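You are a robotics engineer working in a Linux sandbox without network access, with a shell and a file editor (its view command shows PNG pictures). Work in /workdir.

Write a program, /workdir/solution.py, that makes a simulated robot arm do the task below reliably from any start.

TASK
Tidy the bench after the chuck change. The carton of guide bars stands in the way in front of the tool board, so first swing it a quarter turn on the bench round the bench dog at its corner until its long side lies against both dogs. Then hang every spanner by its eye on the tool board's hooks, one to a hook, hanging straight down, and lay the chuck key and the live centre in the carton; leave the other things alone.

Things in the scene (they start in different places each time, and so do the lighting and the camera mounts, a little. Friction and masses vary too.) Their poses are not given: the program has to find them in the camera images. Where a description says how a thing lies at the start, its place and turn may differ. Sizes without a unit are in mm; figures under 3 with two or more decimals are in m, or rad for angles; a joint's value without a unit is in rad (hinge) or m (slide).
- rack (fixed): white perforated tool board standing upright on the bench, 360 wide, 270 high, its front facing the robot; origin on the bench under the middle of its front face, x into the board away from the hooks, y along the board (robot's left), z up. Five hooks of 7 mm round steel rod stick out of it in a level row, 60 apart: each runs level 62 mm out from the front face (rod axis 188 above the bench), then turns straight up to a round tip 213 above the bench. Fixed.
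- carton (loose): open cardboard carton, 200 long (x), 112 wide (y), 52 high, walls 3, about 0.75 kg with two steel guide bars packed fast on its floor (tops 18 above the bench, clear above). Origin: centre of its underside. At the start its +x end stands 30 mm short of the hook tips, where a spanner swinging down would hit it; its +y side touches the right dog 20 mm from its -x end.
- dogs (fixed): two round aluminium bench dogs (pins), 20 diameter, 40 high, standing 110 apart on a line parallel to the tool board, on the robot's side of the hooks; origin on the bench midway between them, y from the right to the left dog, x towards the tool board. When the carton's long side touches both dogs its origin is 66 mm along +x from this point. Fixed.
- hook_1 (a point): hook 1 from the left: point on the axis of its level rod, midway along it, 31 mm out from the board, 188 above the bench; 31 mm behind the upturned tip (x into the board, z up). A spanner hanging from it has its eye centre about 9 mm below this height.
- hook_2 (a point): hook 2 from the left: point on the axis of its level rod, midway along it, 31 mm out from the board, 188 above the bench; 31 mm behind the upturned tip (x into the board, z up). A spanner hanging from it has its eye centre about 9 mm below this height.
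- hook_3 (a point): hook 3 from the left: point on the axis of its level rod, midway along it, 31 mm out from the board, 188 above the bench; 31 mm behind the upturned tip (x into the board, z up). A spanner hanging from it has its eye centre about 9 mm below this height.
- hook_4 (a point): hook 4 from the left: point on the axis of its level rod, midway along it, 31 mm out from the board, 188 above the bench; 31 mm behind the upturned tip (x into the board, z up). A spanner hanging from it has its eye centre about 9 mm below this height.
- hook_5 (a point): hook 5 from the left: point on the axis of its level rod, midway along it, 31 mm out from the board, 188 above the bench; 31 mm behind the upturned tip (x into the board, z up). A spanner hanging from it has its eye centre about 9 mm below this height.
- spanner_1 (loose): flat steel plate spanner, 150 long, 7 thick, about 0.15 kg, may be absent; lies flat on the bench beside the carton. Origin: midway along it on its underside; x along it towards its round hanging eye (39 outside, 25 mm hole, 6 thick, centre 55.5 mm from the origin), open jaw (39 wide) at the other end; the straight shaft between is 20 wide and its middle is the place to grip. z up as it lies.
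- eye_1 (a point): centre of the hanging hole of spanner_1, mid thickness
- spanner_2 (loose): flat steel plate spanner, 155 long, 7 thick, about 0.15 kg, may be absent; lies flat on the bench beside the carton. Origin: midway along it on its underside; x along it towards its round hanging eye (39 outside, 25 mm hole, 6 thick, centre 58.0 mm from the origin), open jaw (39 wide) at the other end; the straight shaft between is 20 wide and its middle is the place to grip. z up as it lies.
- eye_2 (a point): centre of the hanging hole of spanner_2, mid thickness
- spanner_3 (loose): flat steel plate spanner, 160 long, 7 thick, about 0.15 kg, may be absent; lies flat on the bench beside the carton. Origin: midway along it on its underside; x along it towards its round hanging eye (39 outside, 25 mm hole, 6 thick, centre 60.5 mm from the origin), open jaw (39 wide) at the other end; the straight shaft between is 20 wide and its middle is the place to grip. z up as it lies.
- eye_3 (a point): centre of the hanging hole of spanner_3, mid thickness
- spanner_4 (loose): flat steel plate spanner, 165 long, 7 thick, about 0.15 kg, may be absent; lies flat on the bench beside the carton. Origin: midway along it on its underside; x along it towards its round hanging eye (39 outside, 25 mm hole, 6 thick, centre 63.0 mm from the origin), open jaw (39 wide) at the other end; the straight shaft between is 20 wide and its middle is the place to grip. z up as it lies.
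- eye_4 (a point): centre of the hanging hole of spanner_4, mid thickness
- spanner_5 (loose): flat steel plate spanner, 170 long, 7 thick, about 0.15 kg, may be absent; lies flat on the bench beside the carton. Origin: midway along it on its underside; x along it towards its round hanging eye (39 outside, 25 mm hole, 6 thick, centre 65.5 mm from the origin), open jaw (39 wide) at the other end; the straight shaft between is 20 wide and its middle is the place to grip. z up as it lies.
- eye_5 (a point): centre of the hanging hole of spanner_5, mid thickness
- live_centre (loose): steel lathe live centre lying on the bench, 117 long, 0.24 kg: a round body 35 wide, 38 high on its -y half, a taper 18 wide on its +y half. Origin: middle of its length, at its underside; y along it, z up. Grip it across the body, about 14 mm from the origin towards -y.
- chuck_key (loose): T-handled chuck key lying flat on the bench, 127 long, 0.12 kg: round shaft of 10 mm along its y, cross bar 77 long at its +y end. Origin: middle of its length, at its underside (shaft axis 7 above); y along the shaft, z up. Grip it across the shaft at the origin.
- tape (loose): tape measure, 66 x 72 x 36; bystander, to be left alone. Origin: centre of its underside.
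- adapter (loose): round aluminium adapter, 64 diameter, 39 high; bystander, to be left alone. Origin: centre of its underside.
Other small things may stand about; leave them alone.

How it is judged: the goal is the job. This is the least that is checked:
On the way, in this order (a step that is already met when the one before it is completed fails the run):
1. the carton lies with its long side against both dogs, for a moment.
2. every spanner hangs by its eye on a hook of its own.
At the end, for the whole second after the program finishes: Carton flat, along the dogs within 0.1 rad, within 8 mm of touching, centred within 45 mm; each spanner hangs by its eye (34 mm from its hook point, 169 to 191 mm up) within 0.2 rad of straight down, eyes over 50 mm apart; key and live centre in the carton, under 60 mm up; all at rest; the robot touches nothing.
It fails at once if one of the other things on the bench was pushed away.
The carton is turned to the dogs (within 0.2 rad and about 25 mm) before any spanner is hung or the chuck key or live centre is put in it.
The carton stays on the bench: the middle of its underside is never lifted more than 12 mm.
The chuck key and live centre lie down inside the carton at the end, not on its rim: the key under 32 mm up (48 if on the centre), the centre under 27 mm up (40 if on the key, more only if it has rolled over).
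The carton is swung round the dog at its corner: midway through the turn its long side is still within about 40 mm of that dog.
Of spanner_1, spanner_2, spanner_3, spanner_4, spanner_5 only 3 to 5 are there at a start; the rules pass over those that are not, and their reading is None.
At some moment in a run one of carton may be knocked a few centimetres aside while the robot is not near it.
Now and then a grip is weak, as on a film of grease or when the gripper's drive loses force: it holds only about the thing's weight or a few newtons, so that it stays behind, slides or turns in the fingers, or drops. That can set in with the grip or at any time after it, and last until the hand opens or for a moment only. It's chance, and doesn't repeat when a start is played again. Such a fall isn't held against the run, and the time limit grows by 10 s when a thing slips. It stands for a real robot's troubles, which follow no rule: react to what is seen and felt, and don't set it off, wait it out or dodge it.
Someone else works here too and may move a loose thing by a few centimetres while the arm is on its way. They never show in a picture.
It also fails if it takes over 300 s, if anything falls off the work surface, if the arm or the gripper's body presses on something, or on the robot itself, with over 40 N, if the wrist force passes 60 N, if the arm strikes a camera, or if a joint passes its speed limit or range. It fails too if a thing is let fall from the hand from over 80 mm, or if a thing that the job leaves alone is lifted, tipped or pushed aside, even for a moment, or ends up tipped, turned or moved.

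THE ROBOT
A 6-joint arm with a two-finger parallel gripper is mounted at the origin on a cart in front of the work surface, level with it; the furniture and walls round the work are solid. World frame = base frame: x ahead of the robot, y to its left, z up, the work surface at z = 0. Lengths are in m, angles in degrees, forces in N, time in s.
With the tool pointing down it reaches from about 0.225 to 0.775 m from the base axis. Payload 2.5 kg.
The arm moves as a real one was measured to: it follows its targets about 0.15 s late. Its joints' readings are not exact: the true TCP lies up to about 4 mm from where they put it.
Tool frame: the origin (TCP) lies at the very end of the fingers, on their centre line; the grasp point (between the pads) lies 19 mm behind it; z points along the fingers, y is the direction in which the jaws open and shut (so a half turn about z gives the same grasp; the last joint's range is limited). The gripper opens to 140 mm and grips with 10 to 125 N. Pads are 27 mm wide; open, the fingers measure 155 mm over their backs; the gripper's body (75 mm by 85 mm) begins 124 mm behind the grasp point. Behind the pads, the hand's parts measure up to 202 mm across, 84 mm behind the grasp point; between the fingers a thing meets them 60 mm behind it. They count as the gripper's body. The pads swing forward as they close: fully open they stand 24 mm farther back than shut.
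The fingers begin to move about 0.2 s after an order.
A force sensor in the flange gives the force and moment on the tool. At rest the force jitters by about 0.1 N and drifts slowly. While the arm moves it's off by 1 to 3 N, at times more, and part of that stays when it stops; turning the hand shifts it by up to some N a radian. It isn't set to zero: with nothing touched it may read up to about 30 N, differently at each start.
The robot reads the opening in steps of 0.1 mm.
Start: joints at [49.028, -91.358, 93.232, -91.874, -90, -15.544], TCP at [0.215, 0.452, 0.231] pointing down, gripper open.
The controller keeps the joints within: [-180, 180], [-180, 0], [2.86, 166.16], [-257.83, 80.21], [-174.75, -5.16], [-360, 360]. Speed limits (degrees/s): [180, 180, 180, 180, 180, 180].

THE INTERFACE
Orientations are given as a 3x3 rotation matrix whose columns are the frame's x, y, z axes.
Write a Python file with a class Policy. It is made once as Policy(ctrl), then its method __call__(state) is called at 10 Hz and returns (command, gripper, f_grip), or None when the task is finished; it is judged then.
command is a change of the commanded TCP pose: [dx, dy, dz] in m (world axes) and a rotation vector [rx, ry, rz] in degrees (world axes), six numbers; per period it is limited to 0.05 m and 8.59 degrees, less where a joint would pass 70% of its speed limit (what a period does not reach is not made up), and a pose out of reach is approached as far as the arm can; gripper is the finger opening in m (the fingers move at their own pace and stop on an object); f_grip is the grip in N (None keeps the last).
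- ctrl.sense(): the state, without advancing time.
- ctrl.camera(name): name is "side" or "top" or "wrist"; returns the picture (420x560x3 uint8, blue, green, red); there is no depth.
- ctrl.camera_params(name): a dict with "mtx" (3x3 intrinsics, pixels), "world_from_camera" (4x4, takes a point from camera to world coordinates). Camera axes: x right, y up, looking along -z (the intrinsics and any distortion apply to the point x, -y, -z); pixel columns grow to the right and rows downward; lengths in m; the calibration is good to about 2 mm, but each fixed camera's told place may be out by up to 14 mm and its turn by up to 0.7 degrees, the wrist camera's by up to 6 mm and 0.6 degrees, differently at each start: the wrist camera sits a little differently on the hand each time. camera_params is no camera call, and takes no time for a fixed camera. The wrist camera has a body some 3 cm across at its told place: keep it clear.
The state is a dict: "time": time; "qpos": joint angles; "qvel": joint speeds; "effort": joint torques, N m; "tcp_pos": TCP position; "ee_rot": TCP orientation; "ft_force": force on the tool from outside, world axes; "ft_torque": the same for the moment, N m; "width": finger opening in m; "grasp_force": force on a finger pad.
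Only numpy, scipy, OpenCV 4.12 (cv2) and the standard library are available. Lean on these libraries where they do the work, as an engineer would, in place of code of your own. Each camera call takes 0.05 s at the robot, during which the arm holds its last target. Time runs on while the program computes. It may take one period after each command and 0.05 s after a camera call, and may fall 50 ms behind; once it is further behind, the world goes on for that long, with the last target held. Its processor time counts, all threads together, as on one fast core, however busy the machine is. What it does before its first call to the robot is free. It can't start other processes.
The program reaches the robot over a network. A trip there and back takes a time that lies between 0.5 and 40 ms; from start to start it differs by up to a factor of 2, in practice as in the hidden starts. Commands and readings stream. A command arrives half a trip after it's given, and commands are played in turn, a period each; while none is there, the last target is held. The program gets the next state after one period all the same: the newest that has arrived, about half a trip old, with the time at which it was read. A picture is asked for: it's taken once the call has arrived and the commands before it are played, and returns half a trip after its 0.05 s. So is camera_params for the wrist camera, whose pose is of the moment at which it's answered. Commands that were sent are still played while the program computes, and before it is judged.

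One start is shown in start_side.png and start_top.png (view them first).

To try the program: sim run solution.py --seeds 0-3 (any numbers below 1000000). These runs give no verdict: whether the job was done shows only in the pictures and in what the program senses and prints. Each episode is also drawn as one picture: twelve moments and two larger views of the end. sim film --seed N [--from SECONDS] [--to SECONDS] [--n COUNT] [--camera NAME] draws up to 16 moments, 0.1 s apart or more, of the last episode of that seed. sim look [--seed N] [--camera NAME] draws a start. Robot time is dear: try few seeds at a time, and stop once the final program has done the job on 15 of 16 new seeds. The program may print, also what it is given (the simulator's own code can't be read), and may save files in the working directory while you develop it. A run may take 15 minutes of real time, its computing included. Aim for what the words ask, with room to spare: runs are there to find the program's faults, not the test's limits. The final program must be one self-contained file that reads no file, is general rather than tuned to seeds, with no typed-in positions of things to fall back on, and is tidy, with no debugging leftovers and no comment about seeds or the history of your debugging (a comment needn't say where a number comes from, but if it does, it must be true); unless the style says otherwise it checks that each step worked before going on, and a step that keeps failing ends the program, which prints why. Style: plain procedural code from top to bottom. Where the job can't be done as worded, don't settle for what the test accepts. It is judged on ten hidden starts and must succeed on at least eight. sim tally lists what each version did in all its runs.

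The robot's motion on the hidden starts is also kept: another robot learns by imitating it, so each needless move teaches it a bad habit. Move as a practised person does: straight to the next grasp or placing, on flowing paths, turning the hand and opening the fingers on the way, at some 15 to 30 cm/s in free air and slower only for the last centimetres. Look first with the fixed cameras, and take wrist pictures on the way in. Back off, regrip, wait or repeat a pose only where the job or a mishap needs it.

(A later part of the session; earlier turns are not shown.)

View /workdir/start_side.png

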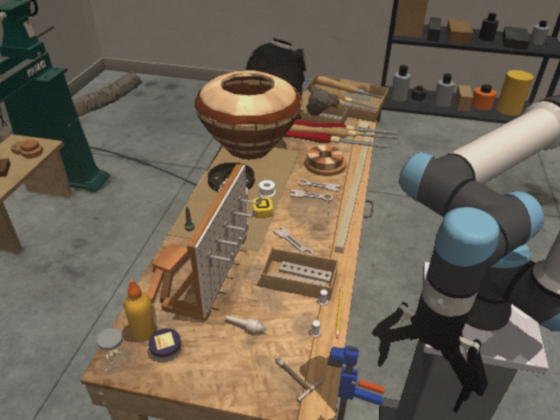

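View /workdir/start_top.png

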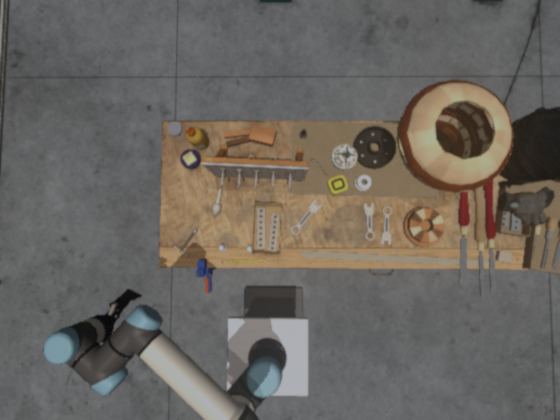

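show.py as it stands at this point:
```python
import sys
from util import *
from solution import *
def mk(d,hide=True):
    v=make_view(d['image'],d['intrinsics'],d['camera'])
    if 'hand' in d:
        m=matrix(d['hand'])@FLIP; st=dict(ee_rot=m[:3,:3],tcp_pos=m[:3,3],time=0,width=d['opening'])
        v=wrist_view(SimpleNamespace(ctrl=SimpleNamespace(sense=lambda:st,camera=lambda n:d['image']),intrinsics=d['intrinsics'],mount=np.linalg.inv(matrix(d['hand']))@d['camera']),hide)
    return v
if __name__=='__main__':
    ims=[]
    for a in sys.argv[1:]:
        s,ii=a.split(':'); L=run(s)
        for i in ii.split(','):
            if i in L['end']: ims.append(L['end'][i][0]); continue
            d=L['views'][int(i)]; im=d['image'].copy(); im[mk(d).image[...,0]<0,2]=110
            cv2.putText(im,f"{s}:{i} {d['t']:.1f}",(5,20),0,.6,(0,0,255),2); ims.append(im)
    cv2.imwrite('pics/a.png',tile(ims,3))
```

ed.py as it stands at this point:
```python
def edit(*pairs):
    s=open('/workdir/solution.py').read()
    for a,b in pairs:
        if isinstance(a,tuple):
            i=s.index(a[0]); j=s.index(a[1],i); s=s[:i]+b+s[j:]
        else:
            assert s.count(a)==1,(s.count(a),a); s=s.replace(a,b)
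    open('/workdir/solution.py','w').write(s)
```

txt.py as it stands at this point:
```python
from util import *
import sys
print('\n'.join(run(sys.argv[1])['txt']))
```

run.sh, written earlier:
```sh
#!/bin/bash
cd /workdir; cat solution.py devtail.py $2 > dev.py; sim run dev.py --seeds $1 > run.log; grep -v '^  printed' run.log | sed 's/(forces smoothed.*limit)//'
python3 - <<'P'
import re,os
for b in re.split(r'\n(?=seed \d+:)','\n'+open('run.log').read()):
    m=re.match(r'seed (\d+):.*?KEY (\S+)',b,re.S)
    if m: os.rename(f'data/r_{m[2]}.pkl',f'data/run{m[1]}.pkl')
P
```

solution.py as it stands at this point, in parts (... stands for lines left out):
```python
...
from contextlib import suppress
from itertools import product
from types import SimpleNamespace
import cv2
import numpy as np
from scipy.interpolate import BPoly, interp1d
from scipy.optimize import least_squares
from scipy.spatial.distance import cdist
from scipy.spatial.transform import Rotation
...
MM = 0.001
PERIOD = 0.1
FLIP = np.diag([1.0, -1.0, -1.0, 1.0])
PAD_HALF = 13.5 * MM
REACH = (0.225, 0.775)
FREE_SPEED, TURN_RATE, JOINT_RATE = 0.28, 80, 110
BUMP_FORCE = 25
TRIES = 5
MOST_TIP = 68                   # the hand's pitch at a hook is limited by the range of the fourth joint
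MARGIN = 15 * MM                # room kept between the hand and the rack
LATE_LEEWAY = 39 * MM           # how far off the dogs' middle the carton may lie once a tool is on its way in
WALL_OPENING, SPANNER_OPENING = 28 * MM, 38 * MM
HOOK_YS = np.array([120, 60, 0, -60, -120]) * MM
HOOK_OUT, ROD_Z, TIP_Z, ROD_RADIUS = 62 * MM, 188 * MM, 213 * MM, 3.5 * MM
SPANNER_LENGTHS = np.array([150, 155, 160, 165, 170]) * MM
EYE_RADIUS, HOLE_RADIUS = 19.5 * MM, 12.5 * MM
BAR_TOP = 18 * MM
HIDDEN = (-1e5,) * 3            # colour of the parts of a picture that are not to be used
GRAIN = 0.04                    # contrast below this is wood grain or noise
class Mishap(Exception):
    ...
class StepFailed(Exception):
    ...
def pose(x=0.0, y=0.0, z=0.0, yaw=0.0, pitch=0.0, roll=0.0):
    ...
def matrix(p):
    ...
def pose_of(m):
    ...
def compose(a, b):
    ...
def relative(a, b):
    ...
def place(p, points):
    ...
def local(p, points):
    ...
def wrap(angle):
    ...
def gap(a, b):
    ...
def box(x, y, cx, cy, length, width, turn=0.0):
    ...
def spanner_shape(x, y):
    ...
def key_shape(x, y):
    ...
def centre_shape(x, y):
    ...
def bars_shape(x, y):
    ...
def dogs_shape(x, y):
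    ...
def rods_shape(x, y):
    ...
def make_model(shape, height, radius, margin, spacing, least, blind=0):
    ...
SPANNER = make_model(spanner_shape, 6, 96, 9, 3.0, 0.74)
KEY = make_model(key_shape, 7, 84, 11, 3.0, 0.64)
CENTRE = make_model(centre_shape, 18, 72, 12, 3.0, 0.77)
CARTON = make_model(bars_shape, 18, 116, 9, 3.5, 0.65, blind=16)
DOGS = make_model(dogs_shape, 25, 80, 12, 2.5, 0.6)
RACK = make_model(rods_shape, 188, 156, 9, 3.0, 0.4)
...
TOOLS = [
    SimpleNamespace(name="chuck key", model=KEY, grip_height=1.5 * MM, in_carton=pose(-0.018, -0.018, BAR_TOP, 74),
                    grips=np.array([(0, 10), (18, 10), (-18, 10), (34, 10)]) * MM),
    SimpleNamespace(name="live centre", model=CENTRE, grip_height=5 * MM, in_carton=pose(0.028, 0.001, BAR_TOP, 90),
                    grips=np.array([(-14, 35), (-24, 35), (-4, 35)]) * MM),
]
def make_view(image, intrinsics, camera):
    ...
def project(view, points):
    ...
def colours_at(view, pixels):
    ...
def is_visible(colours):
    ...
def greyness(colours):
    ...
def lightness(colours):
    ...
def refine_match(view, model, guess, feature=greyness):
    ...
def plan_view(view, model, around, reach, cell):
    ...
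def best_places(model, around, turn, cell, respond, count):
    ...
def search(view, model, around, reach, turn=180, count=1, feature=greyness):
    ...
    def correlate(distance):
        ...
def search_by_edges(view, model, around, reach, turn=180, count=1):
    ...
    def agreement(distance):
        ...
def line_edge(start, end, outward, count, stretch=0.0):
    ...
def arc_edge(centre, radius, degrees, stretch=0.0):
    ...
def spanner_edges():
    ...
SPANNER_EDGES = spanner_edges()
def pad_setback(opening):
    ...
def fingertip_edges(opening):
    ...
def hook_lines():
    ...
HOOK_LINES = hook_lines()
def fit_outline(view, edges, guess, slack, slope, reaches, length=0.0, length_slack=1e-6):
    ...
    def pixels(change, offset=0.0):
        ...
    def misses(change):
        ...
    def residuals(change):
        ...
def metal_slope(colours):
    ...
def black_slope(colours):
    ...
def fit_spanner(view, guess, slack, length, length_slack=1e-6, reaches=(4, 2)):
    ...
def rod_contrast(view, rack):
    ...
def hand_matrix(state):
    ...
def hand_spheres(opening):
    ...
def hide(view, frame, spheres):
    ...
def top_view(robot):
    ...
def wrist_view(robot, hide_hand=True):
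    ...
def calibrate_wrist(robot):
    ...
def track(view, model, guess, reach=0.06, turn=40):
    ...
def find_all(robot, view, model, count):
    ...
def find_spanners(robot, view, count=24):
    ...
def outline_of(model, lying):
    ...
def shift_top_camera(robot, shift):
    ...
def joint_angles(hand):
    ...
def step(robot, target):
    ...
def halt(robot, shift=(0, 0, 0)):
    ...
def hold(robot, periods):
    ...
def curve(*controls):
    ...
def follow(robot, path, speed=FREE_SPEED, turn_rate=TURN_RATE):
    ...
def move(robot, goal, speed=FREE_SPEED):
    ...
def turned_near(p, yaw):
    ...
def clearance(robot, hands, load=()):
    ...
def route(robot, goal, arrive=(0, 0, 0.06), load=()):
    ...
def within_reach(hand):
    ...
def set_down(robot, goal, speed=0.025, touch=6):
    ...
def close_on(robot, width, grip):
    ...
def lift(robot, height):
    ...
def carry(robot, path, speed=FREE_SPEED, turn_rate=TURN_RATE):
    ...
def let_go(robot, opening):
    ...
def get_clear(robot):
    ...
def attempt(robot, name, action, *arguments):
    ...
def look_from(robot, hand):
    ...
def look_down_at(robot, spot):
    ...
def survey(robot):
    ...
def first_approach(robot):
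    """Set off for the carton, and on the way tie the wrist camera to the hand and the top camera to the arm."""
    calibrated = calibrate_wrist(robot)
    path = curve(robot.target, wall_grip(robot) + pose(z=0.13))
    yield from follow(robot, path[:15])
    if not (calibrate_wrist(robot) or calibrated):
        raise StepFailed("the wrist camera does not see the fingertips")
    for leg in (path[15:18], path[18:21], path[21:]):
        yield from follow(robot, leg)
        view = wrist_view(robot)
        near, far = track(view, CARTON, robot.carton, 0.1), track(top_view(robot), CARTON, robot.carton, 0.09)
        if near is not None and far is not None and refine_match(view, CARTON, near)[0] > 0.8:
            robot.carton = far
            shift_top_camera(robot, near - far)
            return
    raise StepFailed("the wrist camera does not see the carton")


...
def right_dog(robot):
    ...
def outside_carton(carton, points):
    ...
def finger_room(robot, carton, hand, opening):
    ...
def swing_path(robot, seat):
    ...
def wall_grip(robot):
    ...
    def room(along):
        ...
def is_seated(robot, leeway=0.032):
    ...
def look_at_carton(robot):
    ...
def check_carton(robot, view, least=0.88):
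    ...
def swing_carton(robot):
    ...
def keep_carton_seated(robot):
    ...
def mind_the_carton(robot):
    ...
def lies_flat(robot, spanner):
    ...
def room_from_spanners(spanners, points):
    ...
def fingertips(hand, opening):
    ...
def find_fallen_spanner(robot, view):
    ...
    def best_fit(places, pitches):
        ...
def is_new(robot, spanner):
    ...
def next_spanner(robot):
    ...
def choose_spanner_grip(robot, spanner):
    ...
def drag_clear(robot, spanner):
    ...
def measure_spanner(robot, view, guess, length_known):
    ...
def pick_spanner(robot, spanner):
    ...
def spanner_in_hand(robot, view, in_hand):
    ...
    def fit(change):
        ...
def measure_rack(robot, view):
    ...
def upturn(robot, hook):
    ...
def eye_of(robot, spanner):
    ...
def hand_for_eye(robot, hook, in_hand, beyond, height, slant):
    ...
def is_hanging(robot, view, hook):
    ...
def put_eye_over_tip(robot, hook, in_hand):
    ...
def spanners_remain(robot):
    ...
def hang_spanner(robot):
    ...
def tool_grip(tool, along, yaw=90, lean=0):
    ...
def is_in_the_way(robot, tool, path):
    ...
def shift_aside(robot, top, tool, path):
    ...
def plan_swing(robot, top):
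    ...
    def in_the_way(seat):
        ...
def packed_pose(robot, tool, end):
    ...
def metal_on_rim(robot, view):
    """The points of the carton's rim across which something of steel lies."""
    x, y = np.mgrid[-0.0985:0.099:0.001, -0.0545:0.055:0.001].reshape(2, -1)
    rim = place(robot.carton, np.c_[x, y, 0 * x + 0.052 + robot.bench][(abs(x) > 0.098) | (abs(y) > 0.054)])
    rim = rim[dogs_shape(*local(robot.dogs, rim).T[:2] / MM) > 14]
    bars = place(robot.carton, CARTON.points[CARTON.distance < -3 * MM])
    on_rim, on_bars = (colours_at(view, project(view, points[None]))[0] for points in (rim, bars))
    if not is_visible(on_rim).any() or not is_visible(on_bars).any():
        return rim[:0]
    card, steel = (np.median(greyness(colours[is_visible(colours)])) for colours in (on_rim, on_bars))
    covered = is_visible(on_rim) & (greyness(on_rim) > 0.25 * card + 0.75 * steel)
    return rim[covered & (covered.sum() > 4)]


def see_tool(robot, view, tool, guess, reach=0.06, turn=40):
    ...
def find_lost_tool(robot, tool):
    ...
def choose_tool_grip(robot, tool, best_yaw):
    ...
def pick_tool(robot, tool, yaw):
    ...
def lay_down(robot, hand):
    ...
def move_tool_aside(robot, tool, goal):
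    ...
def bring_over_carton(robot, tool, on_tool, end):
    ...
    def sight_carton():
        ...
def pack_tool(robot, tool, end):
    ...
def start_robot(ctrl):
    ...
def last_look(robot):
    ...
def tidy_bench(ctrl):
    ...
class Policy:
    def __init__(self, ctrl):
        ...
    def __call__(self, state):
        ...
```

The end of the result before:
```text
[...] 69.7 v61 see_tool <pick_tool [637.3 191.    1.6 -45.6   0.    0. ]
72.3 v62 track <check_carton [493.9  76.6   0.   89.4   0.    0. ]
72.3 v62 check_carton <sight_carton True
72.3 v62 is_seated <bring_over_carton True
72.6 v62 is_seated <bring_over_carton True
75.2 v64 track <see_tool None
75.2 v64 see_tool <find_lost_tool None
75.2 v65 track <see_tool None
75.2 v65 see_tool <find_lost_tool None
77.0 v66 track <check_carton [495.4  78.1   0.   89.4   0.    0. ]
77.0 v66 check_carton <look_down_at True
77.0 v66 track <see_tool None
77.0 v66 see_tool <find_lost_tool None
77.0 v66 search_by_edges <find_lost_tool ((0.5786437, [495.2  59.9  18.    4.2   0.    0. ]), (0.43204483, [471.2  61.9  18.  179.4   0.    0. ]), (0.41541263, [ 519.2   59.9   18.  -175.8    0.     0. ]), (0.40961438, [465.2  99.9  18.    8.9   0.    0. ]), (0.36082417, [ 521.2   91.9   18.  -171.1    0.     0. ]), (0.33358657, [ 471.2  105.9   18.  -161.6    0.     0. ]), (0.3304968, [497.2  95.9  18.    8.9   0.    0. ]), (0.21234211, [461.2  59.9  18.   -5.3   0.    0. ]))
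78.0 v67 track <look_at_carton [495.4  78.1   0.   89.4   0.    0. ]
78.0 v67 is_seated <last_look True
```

```bash
cd /workdir && python3 show.py 207:62,63,66,67,top,side; python3 - <<'P'
from show import *
L=run('207'); d=L['views'][63]; v=mk(d)
r=SimpleNamespace(carton=pose(.4947,.0796,0,90),bench=.0016,dogs=pose(.4287,.09,0,0))
p=metal_on_rim(r,v); print(len(p), local(r.carton,p)[[0,-1]] if len(p) else None, d['hand'], local(r.carton,v.camera[:3,3]))
im=d['image'].copy()
for q in project(v,p): cv2.circle(im,tuple(int(a) for a in q),1,(0,0,255),-1)
cv2.imwrite('pics/b.png',cv2.resize(im,None,fx=2,fy=2))
P
```

View /workdir/pics/a.png

View /workdir/pics/b.png

```text
36 [[-0.0985 -0.0295  0.0536]
 [-0.0985  0.0335  0.0536]] [  0.4917   0.0298   0.0645 -90.5689 -30.0121  -0.026 ] [-0.2151  0.0061  0.2267]
```

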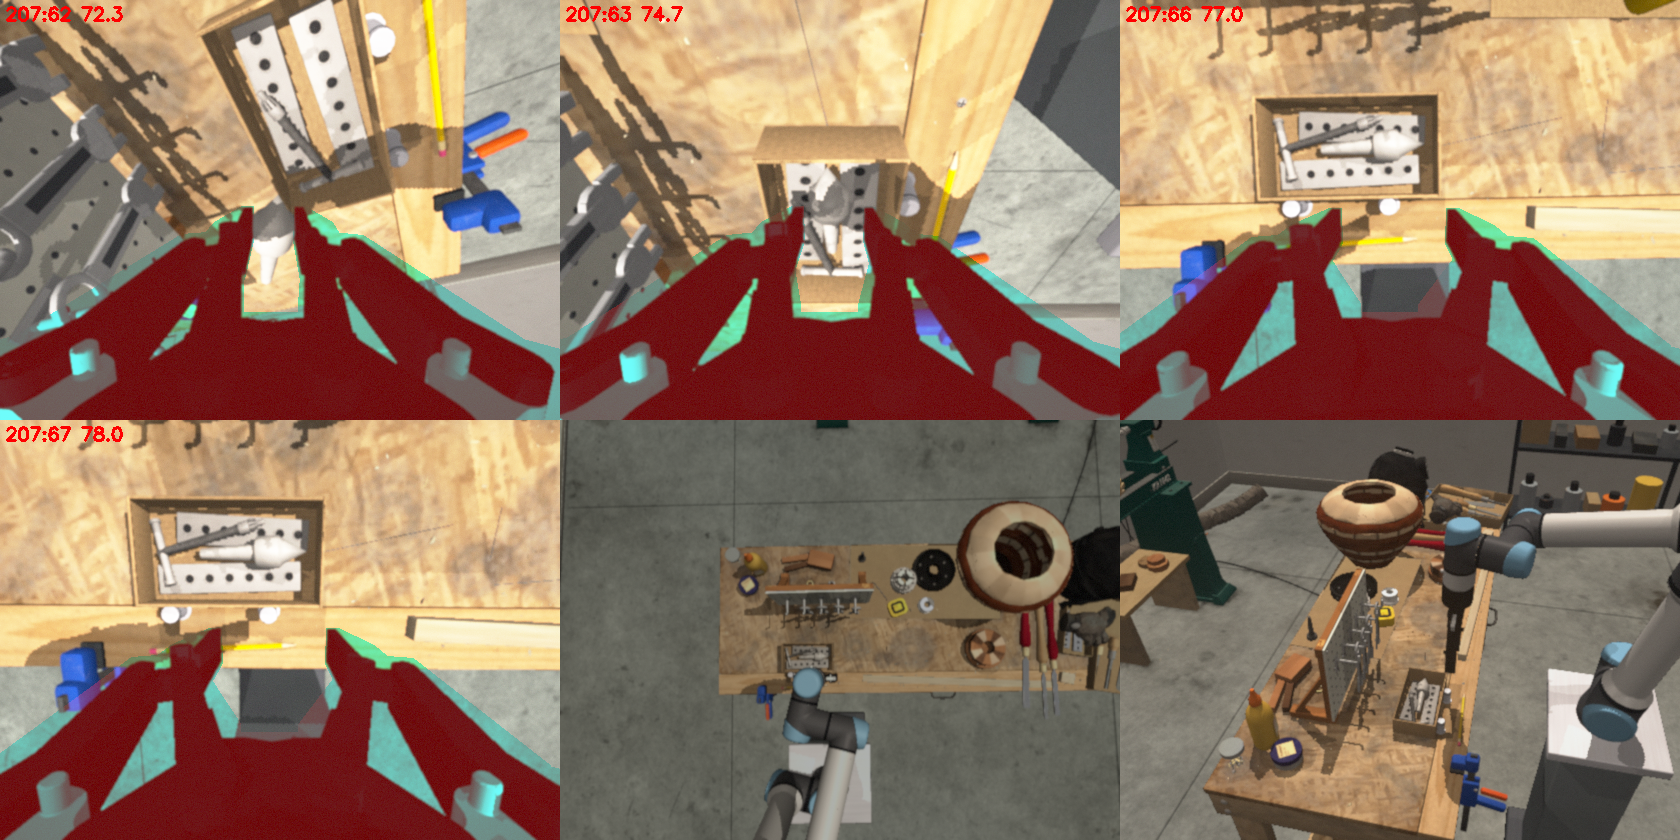

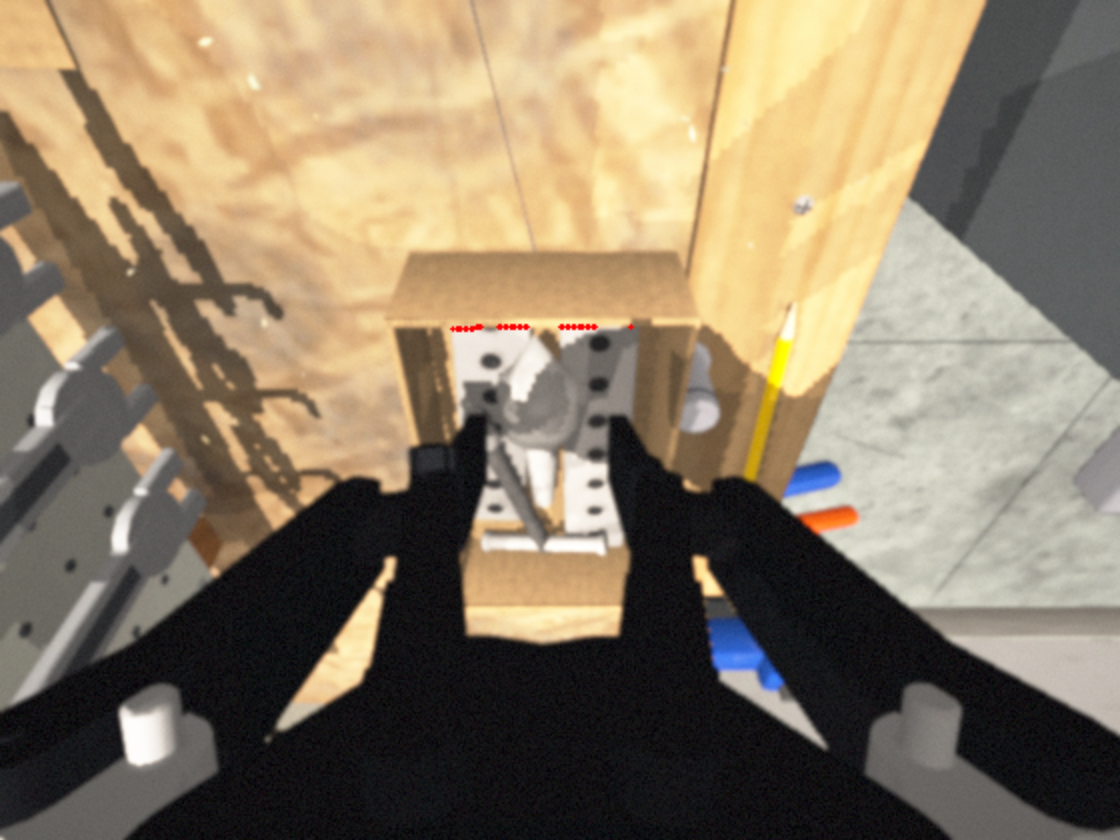

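```bash
cd /workdir && python3 - <<'P'
from ed import edit
edit(('''    """The points of the carton's rim across which something of steel lies."""''','''    """The points just under the carton's rim that are covered by something of steel."""'''),
("0 * x + 0.052 + robot.bench","0 * x + 0.046 + robot.bench"),
("for leg in (path[15:18], path[18:21], path[21:]):","for leg in (path[15:21], path[21:]):"),
("refine_match(view, CARTON, near)[0] > 0.8:","refine_match(view, CARTON, near)[0] > 0.72:"))
P
python3 - <<'P'
from show import *
L=run('207'); d=L['views'][63]; v=mk(d)
for dy in (-.003,0,.003):
  r=SimpleNamespace(carton=pose(.4947,.0796+dy,0,90),bench=.0016,dogs=pose(.4287,.09,0,0))
  print(len(metal_on_rim(r,v)))
P
head -30 i*.py | grep -n -i -B3 -A12 rim | head -60; ./run.sh 290-291; python3 txt.py 290 | head -24;  python3 txt.py 291 | head -24
```

```text
0
0
12
seed 290: ran (91.27 s, 1.51 s of it while the program computed)
  peaks : {'wrist_N': 21.54, 'joint_speed': 0.63}; upsets: ['carton knocked at 31.1 s']
    32.8 s: the carton has been knocked aside
    Done: 5 spanners hung, chuck key and live centre in the carton.
    KEY 0.493273 hung [0, 1, 2, 3, 4]
seed 291: ran (59.14 s, 1.38 s of it while the program computed)
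  peaks : {'wrist_N': 17.82, 'joint_speed': 0.63}; upsets: ['spanner_2 was moved 25 mm at 3.1 s']
    Done: 3 spanners hung, chuck key and live centre in the carton.
    KEY 0.485005 hung [2, 3, 4]
seed 290 drawn, picture: /workdir/pics/film_77_290.png
seed 291 drawn, picture: /workdir/pics/film_77_291.png
2 run
0.0 v0 find_all <survey ([441.6 352.    0.   71.3   0.    0. ])
0.0 v0 find_all <survey ([617.6 196.    0.    3.6   0.    0. ])
0.0 v0 find_all <find_spanners ([ 506.3 -480.8    0.    -6.9    0.     0. ], [ 525.6 -198.5    0.    -1.3    0.     0. ], [ 520.8 -337.5    0.  -178.     0.     0. ], [ 505.6 -266.2    0.   175.8    0.     0. ], [ 509.6 -410.5    0.  -178.7    0.     0. ])
0.0 v1 fit_outline <calibrate_wrist (1.00, [216.9 451.1 233.   65.   -0.    0. ], 0.0000)
1.8 v2 fit_outline <calibrate_wrist (1.00, [334.3 268.  202.2  35.4   0.   -0. ], 0.0000)
2.4 v3 track <first_approach [510.  -38.    0.   -5.6   0.    0. ]
2.4 v4 track <first_approach [490.5 -35.    0.   -3.9   0.    0. ]
3.0 v5 track <look_at_carton [512.3 -32.    0.   -3.9   0.    0. ]
3.4 v6 track <look_at_carton [511.5 -31.2   0.   -3.9   0.    0. ]
9.1 v7 track <look_at_carton [498.6  80.6   0.   86.7   0.    0. ]
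9.1 v7 is_seated <swing_carton True
9.1 v8 track <check_carton [502.3  79.1   0.   86.1   0.    0. ]
9.1 v8 check_carton <next_spanner True
9.1 v8 is_seated <keep_carton_seated True
9.1 v8 choose_spanner_grip <pick_spanner [ -5.3   0.    4.5   0.  -15.    0. ]
10.5 v9 track <check_carton [502.3  79.8   0.   86.7   0.    0. ]
10.5 v9 check_carton <mind_the_carton True
10.5 v9 is_seated <mind_the_carton True
10.5 v10 track <measure_spanner [ 546.6 -197.     0.    -2.     0.     0. ]
10.5 v10 fit_spanner <measure_spanner (0.8940, [ 548.  -197.6   -0.    -2.2    0.    -0. ], 0.1555)
10.5 v10 fit_spanner <measure_spanner (0.8476, [ 548.2 -197.7    0.2   -2.1    0.    -0. ], 0.1550)
10.9 v11 track <measure_spanner [ 546.7 -196.2    0.    -1.4    0.     0. ]
10.9 v11 fit_spanner <measure_spanner (0.9765, [ 548.6 -196.1   -0.    -1.4    0.     0. ], 0.1553)
10.9 v11 fit_spanner <measure_spanner (0.9529, [ 548.7 -196.1   -0.1   -1.4   -0.     0. ], 0.1550)
0.0 v0 find_all <survey ([458.3 376.    0.  110.7   0.    0. ])
0.0 v0 find_all <survey ([616.  290.2   0.  -86.2   0.    0. ])
0.0 v0 find_all <find_spanners ([ 514.5 -488.     0.  -182.7    0.     0. ], [ 560.8 -174.5    0.   -26.3    0.     0. ], [ 585.5 -356.8    0.    86.4    0.     0. ])
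0.0 v1 fit_outline <calibrate_wrist (1.00, [209.8 454.3 231.   64.2  -0.   -0. ], 0.0000)
1.8 v2 fit_outline <calibrate_wrist (1.00, [341.2 267.7 202.1  34.8   0.   -0. ], 0.0000)
2.4 v3 track <first_approach [504.8 -25.2   0.   -5.    0.    0. ]
2.4 v4 track <first_approach [503.3 -31.2   0.   -4.4   0.    0. ]
3.0 v5 track <look_at_carton [504.8 -23.8   0.   -4.4   0.    0. ]
3.4 v6 track <look_at_carton [504.8 -24.5   0.   -3.9   0.    0. ]
8.9 v7 track <look_at_carton [494.6  89.3   0.   86.1   0.    0. ]
8.9 v7 is_seated <swing_carton True
8.9 v8 track <check_carton [498.4  87.8   0.   84.4   0.    0. ]
8.9 v8 check_carton <next_spanner True
8.9 v8 is_seated <keep_carton_seated True
8.9 v8 choose_spanner_grip <pick_spanner [ -6.1   0.    5.6   0.  -20.    0. ]
10.6 v9 track <check_carton [497.6  87.8   0.   85.6   0.    0. ]
10.6 v9 check_carton <mind_the_carton True
10.6 v9 is_seated <mind_the_carton True
10.6 v10 track <measure_spanner [ 536.8 -168.5    0.   -25.7    0.     0. ]
10.6 v10 fit_spanner <measure_spanner (0.9221, [ 537.5 -169.2   -0.   -25.5    0.     0. ], 0.1558)
10.6 v10 fit_spanner <measure_spanner (0.9292, [ 537.9 -169.2    1.2  -25.5    0.     0. ], 0.1550)
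10.6 v10 choose_spanner_grip <pick_spanner [ -6.1   0.    5.6   0.  -20.    0. ]
11.1 v11 track <measure_spanner [ 536.4 -168.4    0.   -25.5    0.     0. ]
11.1 v11 fit_spanner <measure_spanner (0.9760, [ 537.3 -169.1   -0.   -25.3    0.     0. ], 0.1551)
Exception ignored on flushing sys.stdout:
BrokenPipeError: [Errno 32] Broken pipe
```

```bash
cd /workdir && tail -n 20 i[1-6].py | head -120; ls -lt data | head -20; cat devtail.py | head -50
```

View /workdir/pics/film_77_290.png

```text
==> i1.py <==
_I=dict(n=0,left=0,done=False,prev=False)
def _inject(names,st,r):
    R=_R[0]; held=bool(R.held_width) and WHAT in names and ('swing_carton' in names)==(WHAT=='swing_carton')
    if held and not _I['prev']: _I['n']+=1
    _I['prev']=held
    if held and not _I['done'] and _I['n']==NTH and WHEN(names,st['tcp_pos'],R):
        _I.update(done=True,left=2); print('INJECT',st['time'],st['tcp_pos']*1e3)
    if _I['left']:
        _I['left']-=1; return r[0],R.held_width*2+.008,r[2]
    return r
WHAT,NTH,WHEN='hang_spanner',1,lambda n,p,R:p[2]>.15

==> i2.py <==
_I=dict(n=0,left=0,done=False,prev=False)
def _inject(names,st,r):
    R=_R[0]; held=bool(R.held_width) and WHAT in names and ('swing_carton' in names)==(WHAT=='swing_carton')
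    if held and not _I['prev']: _I['n']+=1
    _I['prev']=held
    if held and not _I['done'] and _I['n']==NTH and WHEN(names,st['tcp_pos'],R):
        _I.update(done=True,left=2); print('INJECT',st['time'],st['tcp_pos']*1e3)
    if _I['left']:
        _I['left']-=1; return r[0],R.held_width*2+.008,r[2]
    return r
WHAT,NTH,WHEN='hang_spanner',1,lambda n,p,R:p[2]>.15 and p[1]>.0

==> i3.py <==
_I=dict(n=0,left=0,done=False,prev=False)
def _inject(names,st,r):
    R=_R[0]; held=bool(R.held_width) and WHAT in names and ('swing_carton' in names)==(WHAT=='swing_carton')
    if held and not _I['prev']: _I['n']+=1
    _I['prev']=held
    if held and not _I['done'] and _I['n']==NTH and WHEN(names,st['tcp_pos'],R):
        _I.update(done=True,left=2); print('INJECT',st['time'],st['tcp_pos']*1e3)
    if _I['left']:
        _I['left']-=1; return r[0],R.held_width*2+.008,r[2]
    return r
WHAT,NTH,WHEN='pack_tool',1,lambda n,p,R:outside_carton(R.carton,p)<.05 and p[2]>.07

==> i4.py <==
_I=dict(n=0,left=0,done=False,prev=False)
def _inject(names,st,r):
    R=_R[0]; held=bool(R.held_width) and WHAT in names and ('swing_carton' in names)==(WHAT=='swing_carton')
    if held and not _I['prev']: _I['n']+=1
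    _I['prev']=held
    if held and not _I['done'] and _I['n']==NTH and WHEN(names,st['tcp_pos'],R):
        _I.update(done=True,left=2); print('INJECT',st['time'],st['tcp_pos']*1e3)
    if _I['left']:
        _I['left']-=1; return r[0],R.held_width*2+.008,r[2]
    return r
WHAT,NTH,WHEN='swing_carton',1,lambda n,p,R:p[1]>R.dogs[1]-.04
_cs=choose_spanner_grip; _once=[1]
def choose_spanner_grip(r,s):
    if _once: _once.pop(); return None
    return _cs(r,s)

==> i5.py <==
_cs=choose_spanner_grip; _k=[0]
def choose_spanner_grip(r,s):
    o=_cs(r,s); return o+pose([-.016,.02,0][min(_k[0],2)])
_h=[0]
def _inject(names,st,r):
    R=_R[0]
    if R.held_width and 'hang_spanner' in names and 'swing_carton' not in names:
        _h[0]+=1
        if _h[0]==1: _k[0]+=1
        if _k[0]<=2 and 6<=_h[0]<8: print('INJ',st['time']); return r[0],.0192,10
    else: _h[0]=0
    return r

==> i6.py <==
_hs=hang_spanner
def hang_spanner(robot):
    h=yield from _hs(robot)
    if len(robot.hung)<3:
        yield from hold(robot,8); out=[]
        for k in range(8):
            ims=[]
            for j in range(6):
                ims.append(cv2.GaussianBlur(robot.ctrl.c.camera('wrist')[60:330,220:340,1].astype(np.float32),None,1.5)); yield from hold(robot,1)
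            out.append(int(np.sort(np.ptp(ims,axis=0).ravel())[-30])); yield from hold(robot,8)
        print('motion',out)
    return h
_n=[0]
def _inject(names,st,r):
    if _R[0].held_width and 'swing_carton' in names and _n[0]<16:
        _n[0]+=1
        if _n[0]>8: return r[0],.004,10
    return r
total 988044
-rw-r--r-- 1 agent agent 52862655 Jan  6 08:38 run290.pkl
-rw-r--r-- 1 agent agent 38516536 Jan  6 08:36 run291.pkl
-rw-r--r-- 1 agent agent 50657218 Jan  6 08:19 run207.pkl
-rw-r--r-- 1 agent agent 44239297 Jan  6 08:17 run4.pkl
-rw-r--r-- 1 agent agent 59959449 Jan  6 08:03 run13.pkl
-rw-r--r-- 1 agent agent 55692476 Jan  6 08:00 run107.pkl
-rw-r--r-- 1 agent agent 51428949 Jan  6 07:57 run102.pkl
-rw-r--r-- 1 agent agent 40652332 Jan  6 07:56 run103.pkl
-rw-r--r-- 1 agent agent 43823547 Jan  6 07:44 run20.pkl
-rw-r--r-- 1 agent agent 34991727 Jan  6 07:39 run22.pkl
-rw-r--r-- 1 agent agent 37890705 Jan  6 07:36 run8.pkl
-rw-r--r-- 1 agent agent 40682853 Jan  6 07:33 run11.pkl
-rw-r--r-- 1 agent agent 47163510 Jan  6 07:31 run10.pkl
-rw-r--r-- 1 agent agent 48540648 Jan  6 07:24 run9.pkl
-rw-r--r-- 1 agent agent 44275696 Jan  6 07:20 run7.pkl
-rw-r--r-- 1 agent agent 49288672 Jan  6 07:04 run6.pkl
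-rw-r--r-- 1 agent agent 37140549 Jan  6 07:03 run5.pkl
-rw-r--r-- 1 agent agent 39994832 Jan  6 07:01 run1.pkl
-rw-r--r-- 1 agent agent 33084854 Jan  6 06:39 run2.pkl

# ---- development logging
import pickle as _pk, sys as _sys
np.set_printoptions(precision=1,suppress=True,linewidth=170)
_L=dict(pics=[],log=[],views=[]); _R=[None]
def _f(a):
    if isinstance(a,np.ndarray) and a.shape==(6,): return str(a*[1e3,1e3,1e3,1,1,1])
    if isinstance(a,np.ndarray) and a.dtype==bool: return '%.2f'%a.mean()
    if isinstance(a,(tuple,list)): return '('+', '.join(_f(b) for b in a)+')'
    if isinstance(a,float): return '%.4f'%a
    return str(a)
_L['txt']=[]
def _note(*a): _L['txt'].append('%.1f v%d '%(_R[0].state['time'],len(_L['views'])-1)+' '.join(a))
def _trace(n):
    f=globals()[n]
    def g(*a,**k):
        r=f(*a,**k); _sys._getframe(1).f_code.co_name in('fit_spanner','best_fit','fit','<listcomp>') or _note(n,'<'+_sys._getframe(1).f_code.co_name,_f(r)); return r
    globals()[n]=g
for _n in ('fit_outline','track','choose_lean','find_all','spanner_in_hand','choose_tool_grip','is_seated','is_hanging','see_tool','search_by_edges','fit_spanner','find_fallen_spanner','check_carton','stripe_contrast','choose_spanner_grip'):
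    if _n in globals(): _trace(_n)
def _keep(n):
    f=globals()[n]
    def g(*a,**k):
        v=f(*a,**k); d=dict(vars(v)); d['image']=_L['pics'].pop(); d.update(t=_R[0].state['time'],by=_sys._getframe(1).f_code.co_name,kind=n,**{k:getattr(_R[0],k,None) for k in('rack','dogs','carton')},hung=list(_R[0].hung)); _L['views'].append(d); return v
    globals()[n]=g
for _n in ('wrist_view','fixed_view','top_view'):
    if _n in globals(): _keep(_n)
_sr=start_robot
def start_robot(c):
    _R[0]=_sr(c); return _R[0]
class _C:
    def __init__(s,c): s.c=c; s.sense=c.sense; s.camera_params=c.camera_params
    def camera(s,n):
        im=s.c.camera(n); _L['pics'].append(im); return im
def _inject(names,st,r): return r
_P=Policy
class Policy:
    def __init__(s,c): s.c=c; s.p=_P(_C(c))
    def __call__(s,st):
        try: r=s.p(st)
        except Exception:
            import traceback; print(traceback.format_exc()); r=None
        g=s.p.job; names=[]
        while g is not None and hasattr(g,'gi_code'): names.append(g.gi_code.co_name); g=g.gi_yieldfrom
        _L['log'].append((st,_R[0].sent,_R[0].force,names))
        if r is None:
            _L['end']={n:(s.c.camera(n),s.c.camera_params(n)) for n in('top','side','wrist')}
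            k='%.6f'%s.c.camera_params('top')['world_from_camera'][0][3]; print('KEY',k,'hung',_R[0].hung)
            _pk.dump(_L,open('/workdir/data/r_%s.pkl'%k,'wb'))
            return r
```

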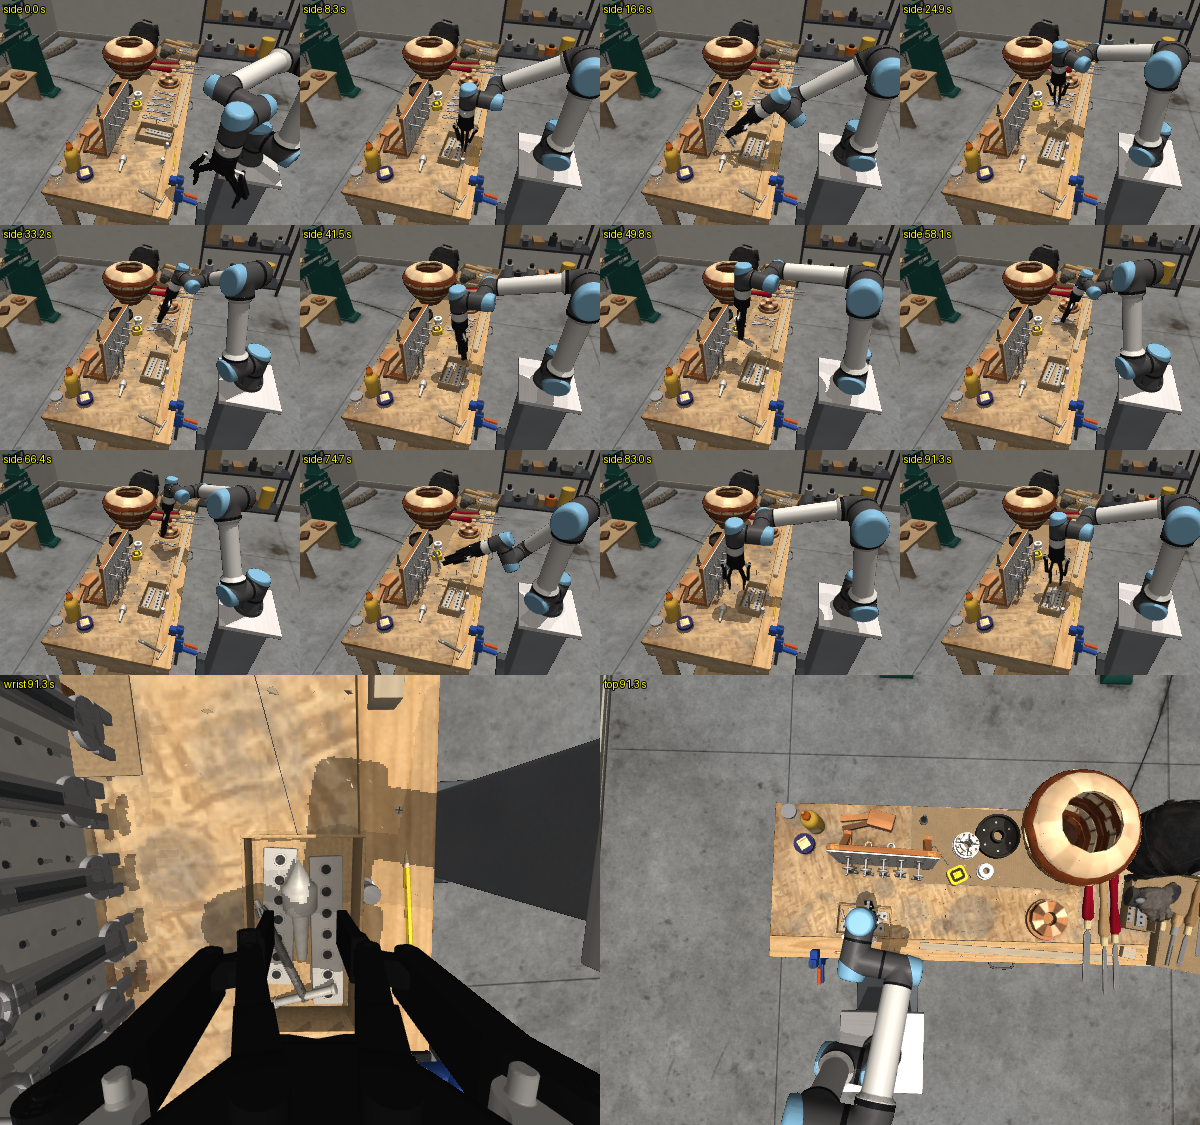

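```bash
cd /workdir && python3 - <<'P'
from show import *
import glob,re
for s in '290 291 207 4 13 107 102 103 20 22 8 11 10 9 7'.split():
    L=run(s); out=[]
    for i,d in enumerate(L['views']):
        if d['kind']=='wrist_view' and d['by'] in('pack_tool','look_from'):
            r=SimpleNamespace(carton=d['carton'],bench=0,dogs=d['dogs'])
            out.append((i,d['by'][:4],len(metal_on_rim(r,mk(d)))))
    print(s,out)
P
python3 -m pyflakes solution.py; awk 'length>120' solution.py; md5sum solution.py
sim run solution.py --seeds 300-307 | sed 's/(forces smoothed.*limit)//' | grep -v printed:
```

```text
290 [(62, 'pack', 0), (69, 'pack', 0)]
291 [(42, 'pack', 0), (49, 'pack', 0)]
207 [(56, 'pack', 0), (63, 'pack', 0), (66, 'look', 0)]
4 [(50, 'pack', 0), (57, 'pack', 0)]
13 [(70, 'pack', 0), (79, 'pack', 0)]
107 [(66, 'pack', 0), (73, 'pack', 0)]
102 [(60, 'pack', 0), (67, 'pack', 0)]
103 [(42, 'pack', 0), (49, 'pack', 0)]
20 [(48, 'pack', 9), (49, 'pack', 0), (55, 'pack', 17), (56, 'pack', 0)]
22 [(36, 'pack', 11), (37, 'pack', 0), (43, 'pack', 15), (44, 'pack', 0)]
8 [(40, 'pack', 10), (41, 'pack', 0), (47, 'pack', 0), (48, 'pack', 0)]
11 [(36, 'pack', 13), (39, 'look', 14), (44, 'pack', 0), (45, 'pack', 0), (51, 'pack', 77), (52, 'pack', 0)]
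10 [(11, 'look', 0), (13, 'look', 21), (53, 'pack', 11), (54, 'pack', 0), (60, 'pack', 20), (61, 'pack', 0)]
9 [(16, 'look', 0), (18, 'look', 0), (55, 'pack', 28), (56, 'pack', 0), (62, 'pack', 0), (63, 'pack', 0)]
7 [(49, 'pack', 20), (50, 'pack', 0), (56, 'pack', 5), (57, 'pack', 0)]
480fd8742b1c62a897deb76f6ec6a5c6  solution.py
seed 300: ran (78.68 s, 1.72 s of it while the program computed)
  peaks : {'wrist_N': 20.74, 'joint_speed': 0.62}; upsets: ['spanner_1 was moved 15 mm at 17.1 s']
    30.7 s, hanging a spanner: it slipped out of the fingers
    Done: 4 spanners hung, chuck key and live centre in the carton.
seed 301: ran (57.23 s, 1.23 s of it while the program computed)
  peaks : {'wrist_N': 23.53, 'joint_speed': 0.61}; upsets: ['spanner_1 was moved 23 mm at 10.6 s']
    Done: 3 spanners hung, chuck key and live centre in the carton.
seed 302: ran (81.3 s, 1.43 s of it while the program computed)
  peaks : {'wrist_N': 21.37, 'joint_speed': 0.63}; upsets: ['spanner_1 was moved 35 mm at 10.5 s']
    Done: 5 spanners hung, chuck key and live centre in the carton.
seed 303: ran (91.89 s, 1.16 s of it while the program computed)
  peaks : {'wrist_N': 19.87, 'joint_speed': 0.62}; upsets: ['carton knocked at 63.9 s']
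    65.4 s: the carton has been knocked aside
    Done: 5 spanners hung, chuck key and live centre in the carton.
seed 304: ran (91.45 s, 1.96 s of it while the program computed)
  peaks : {'wrist_N': 18.91, 'joint_speed': 0.62}
    63.4 s, hanging a spanner: it slipped out of the fingers
    Done: 5 spanners hung, chuck key and live centre in the carton.
seed 305: ran (86.17 s, 1.26 s of it while the program computed)
  peaks : {'wrist_N': 22.45, 'joint_speed': 0.63}; upsets: ['spanner_1 was moved 32 mm at 9.9 s', 'carton knocked at 18.3 s']
    19.2 s: the carton has been knocked aside
    Done: 5 spanners hung, chuck key and live centre in the carton.
seed 306: ran (69.53 s, 1.57 s of it while the program computed)
  peaks : {'wrist_N': 23.06, 'joint_speed': 0.61}; upsets: ['spanner_1 was moved 31 mm at 3.0 s']
    Done: 4 spanners hung, chuck key and live centre in the carton.
seed 307: ran (80.29 s, 1.41 s of it while the program computed)
  peaks : {'wrist_N': 17.34, 'joint_speed': 0.62}
    Done: 5 spanners hung, chuck key and live centre in the carton.
seed 300 drawn, picture: /workdir/pics/film_85_300.png
seed 301 drawn, picture: /workdir/pics/film_85_301.png
seed 302 drawn, picture: /workdir/pics/film_85_302.png
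seed 303 drawn, picture: /workdir/pics/film_85_303.png
seed 304 drawn, picture: /workdir/pics/film_85_304.png
seed 305 drawn, picture: /workdir/pics/film_85_305.png
seed 306 drawn, picture: /workdir/pics/film_85_306.png
seed 307 drawn, picture: /workdir/pics/film_85_307.png
8 run
```

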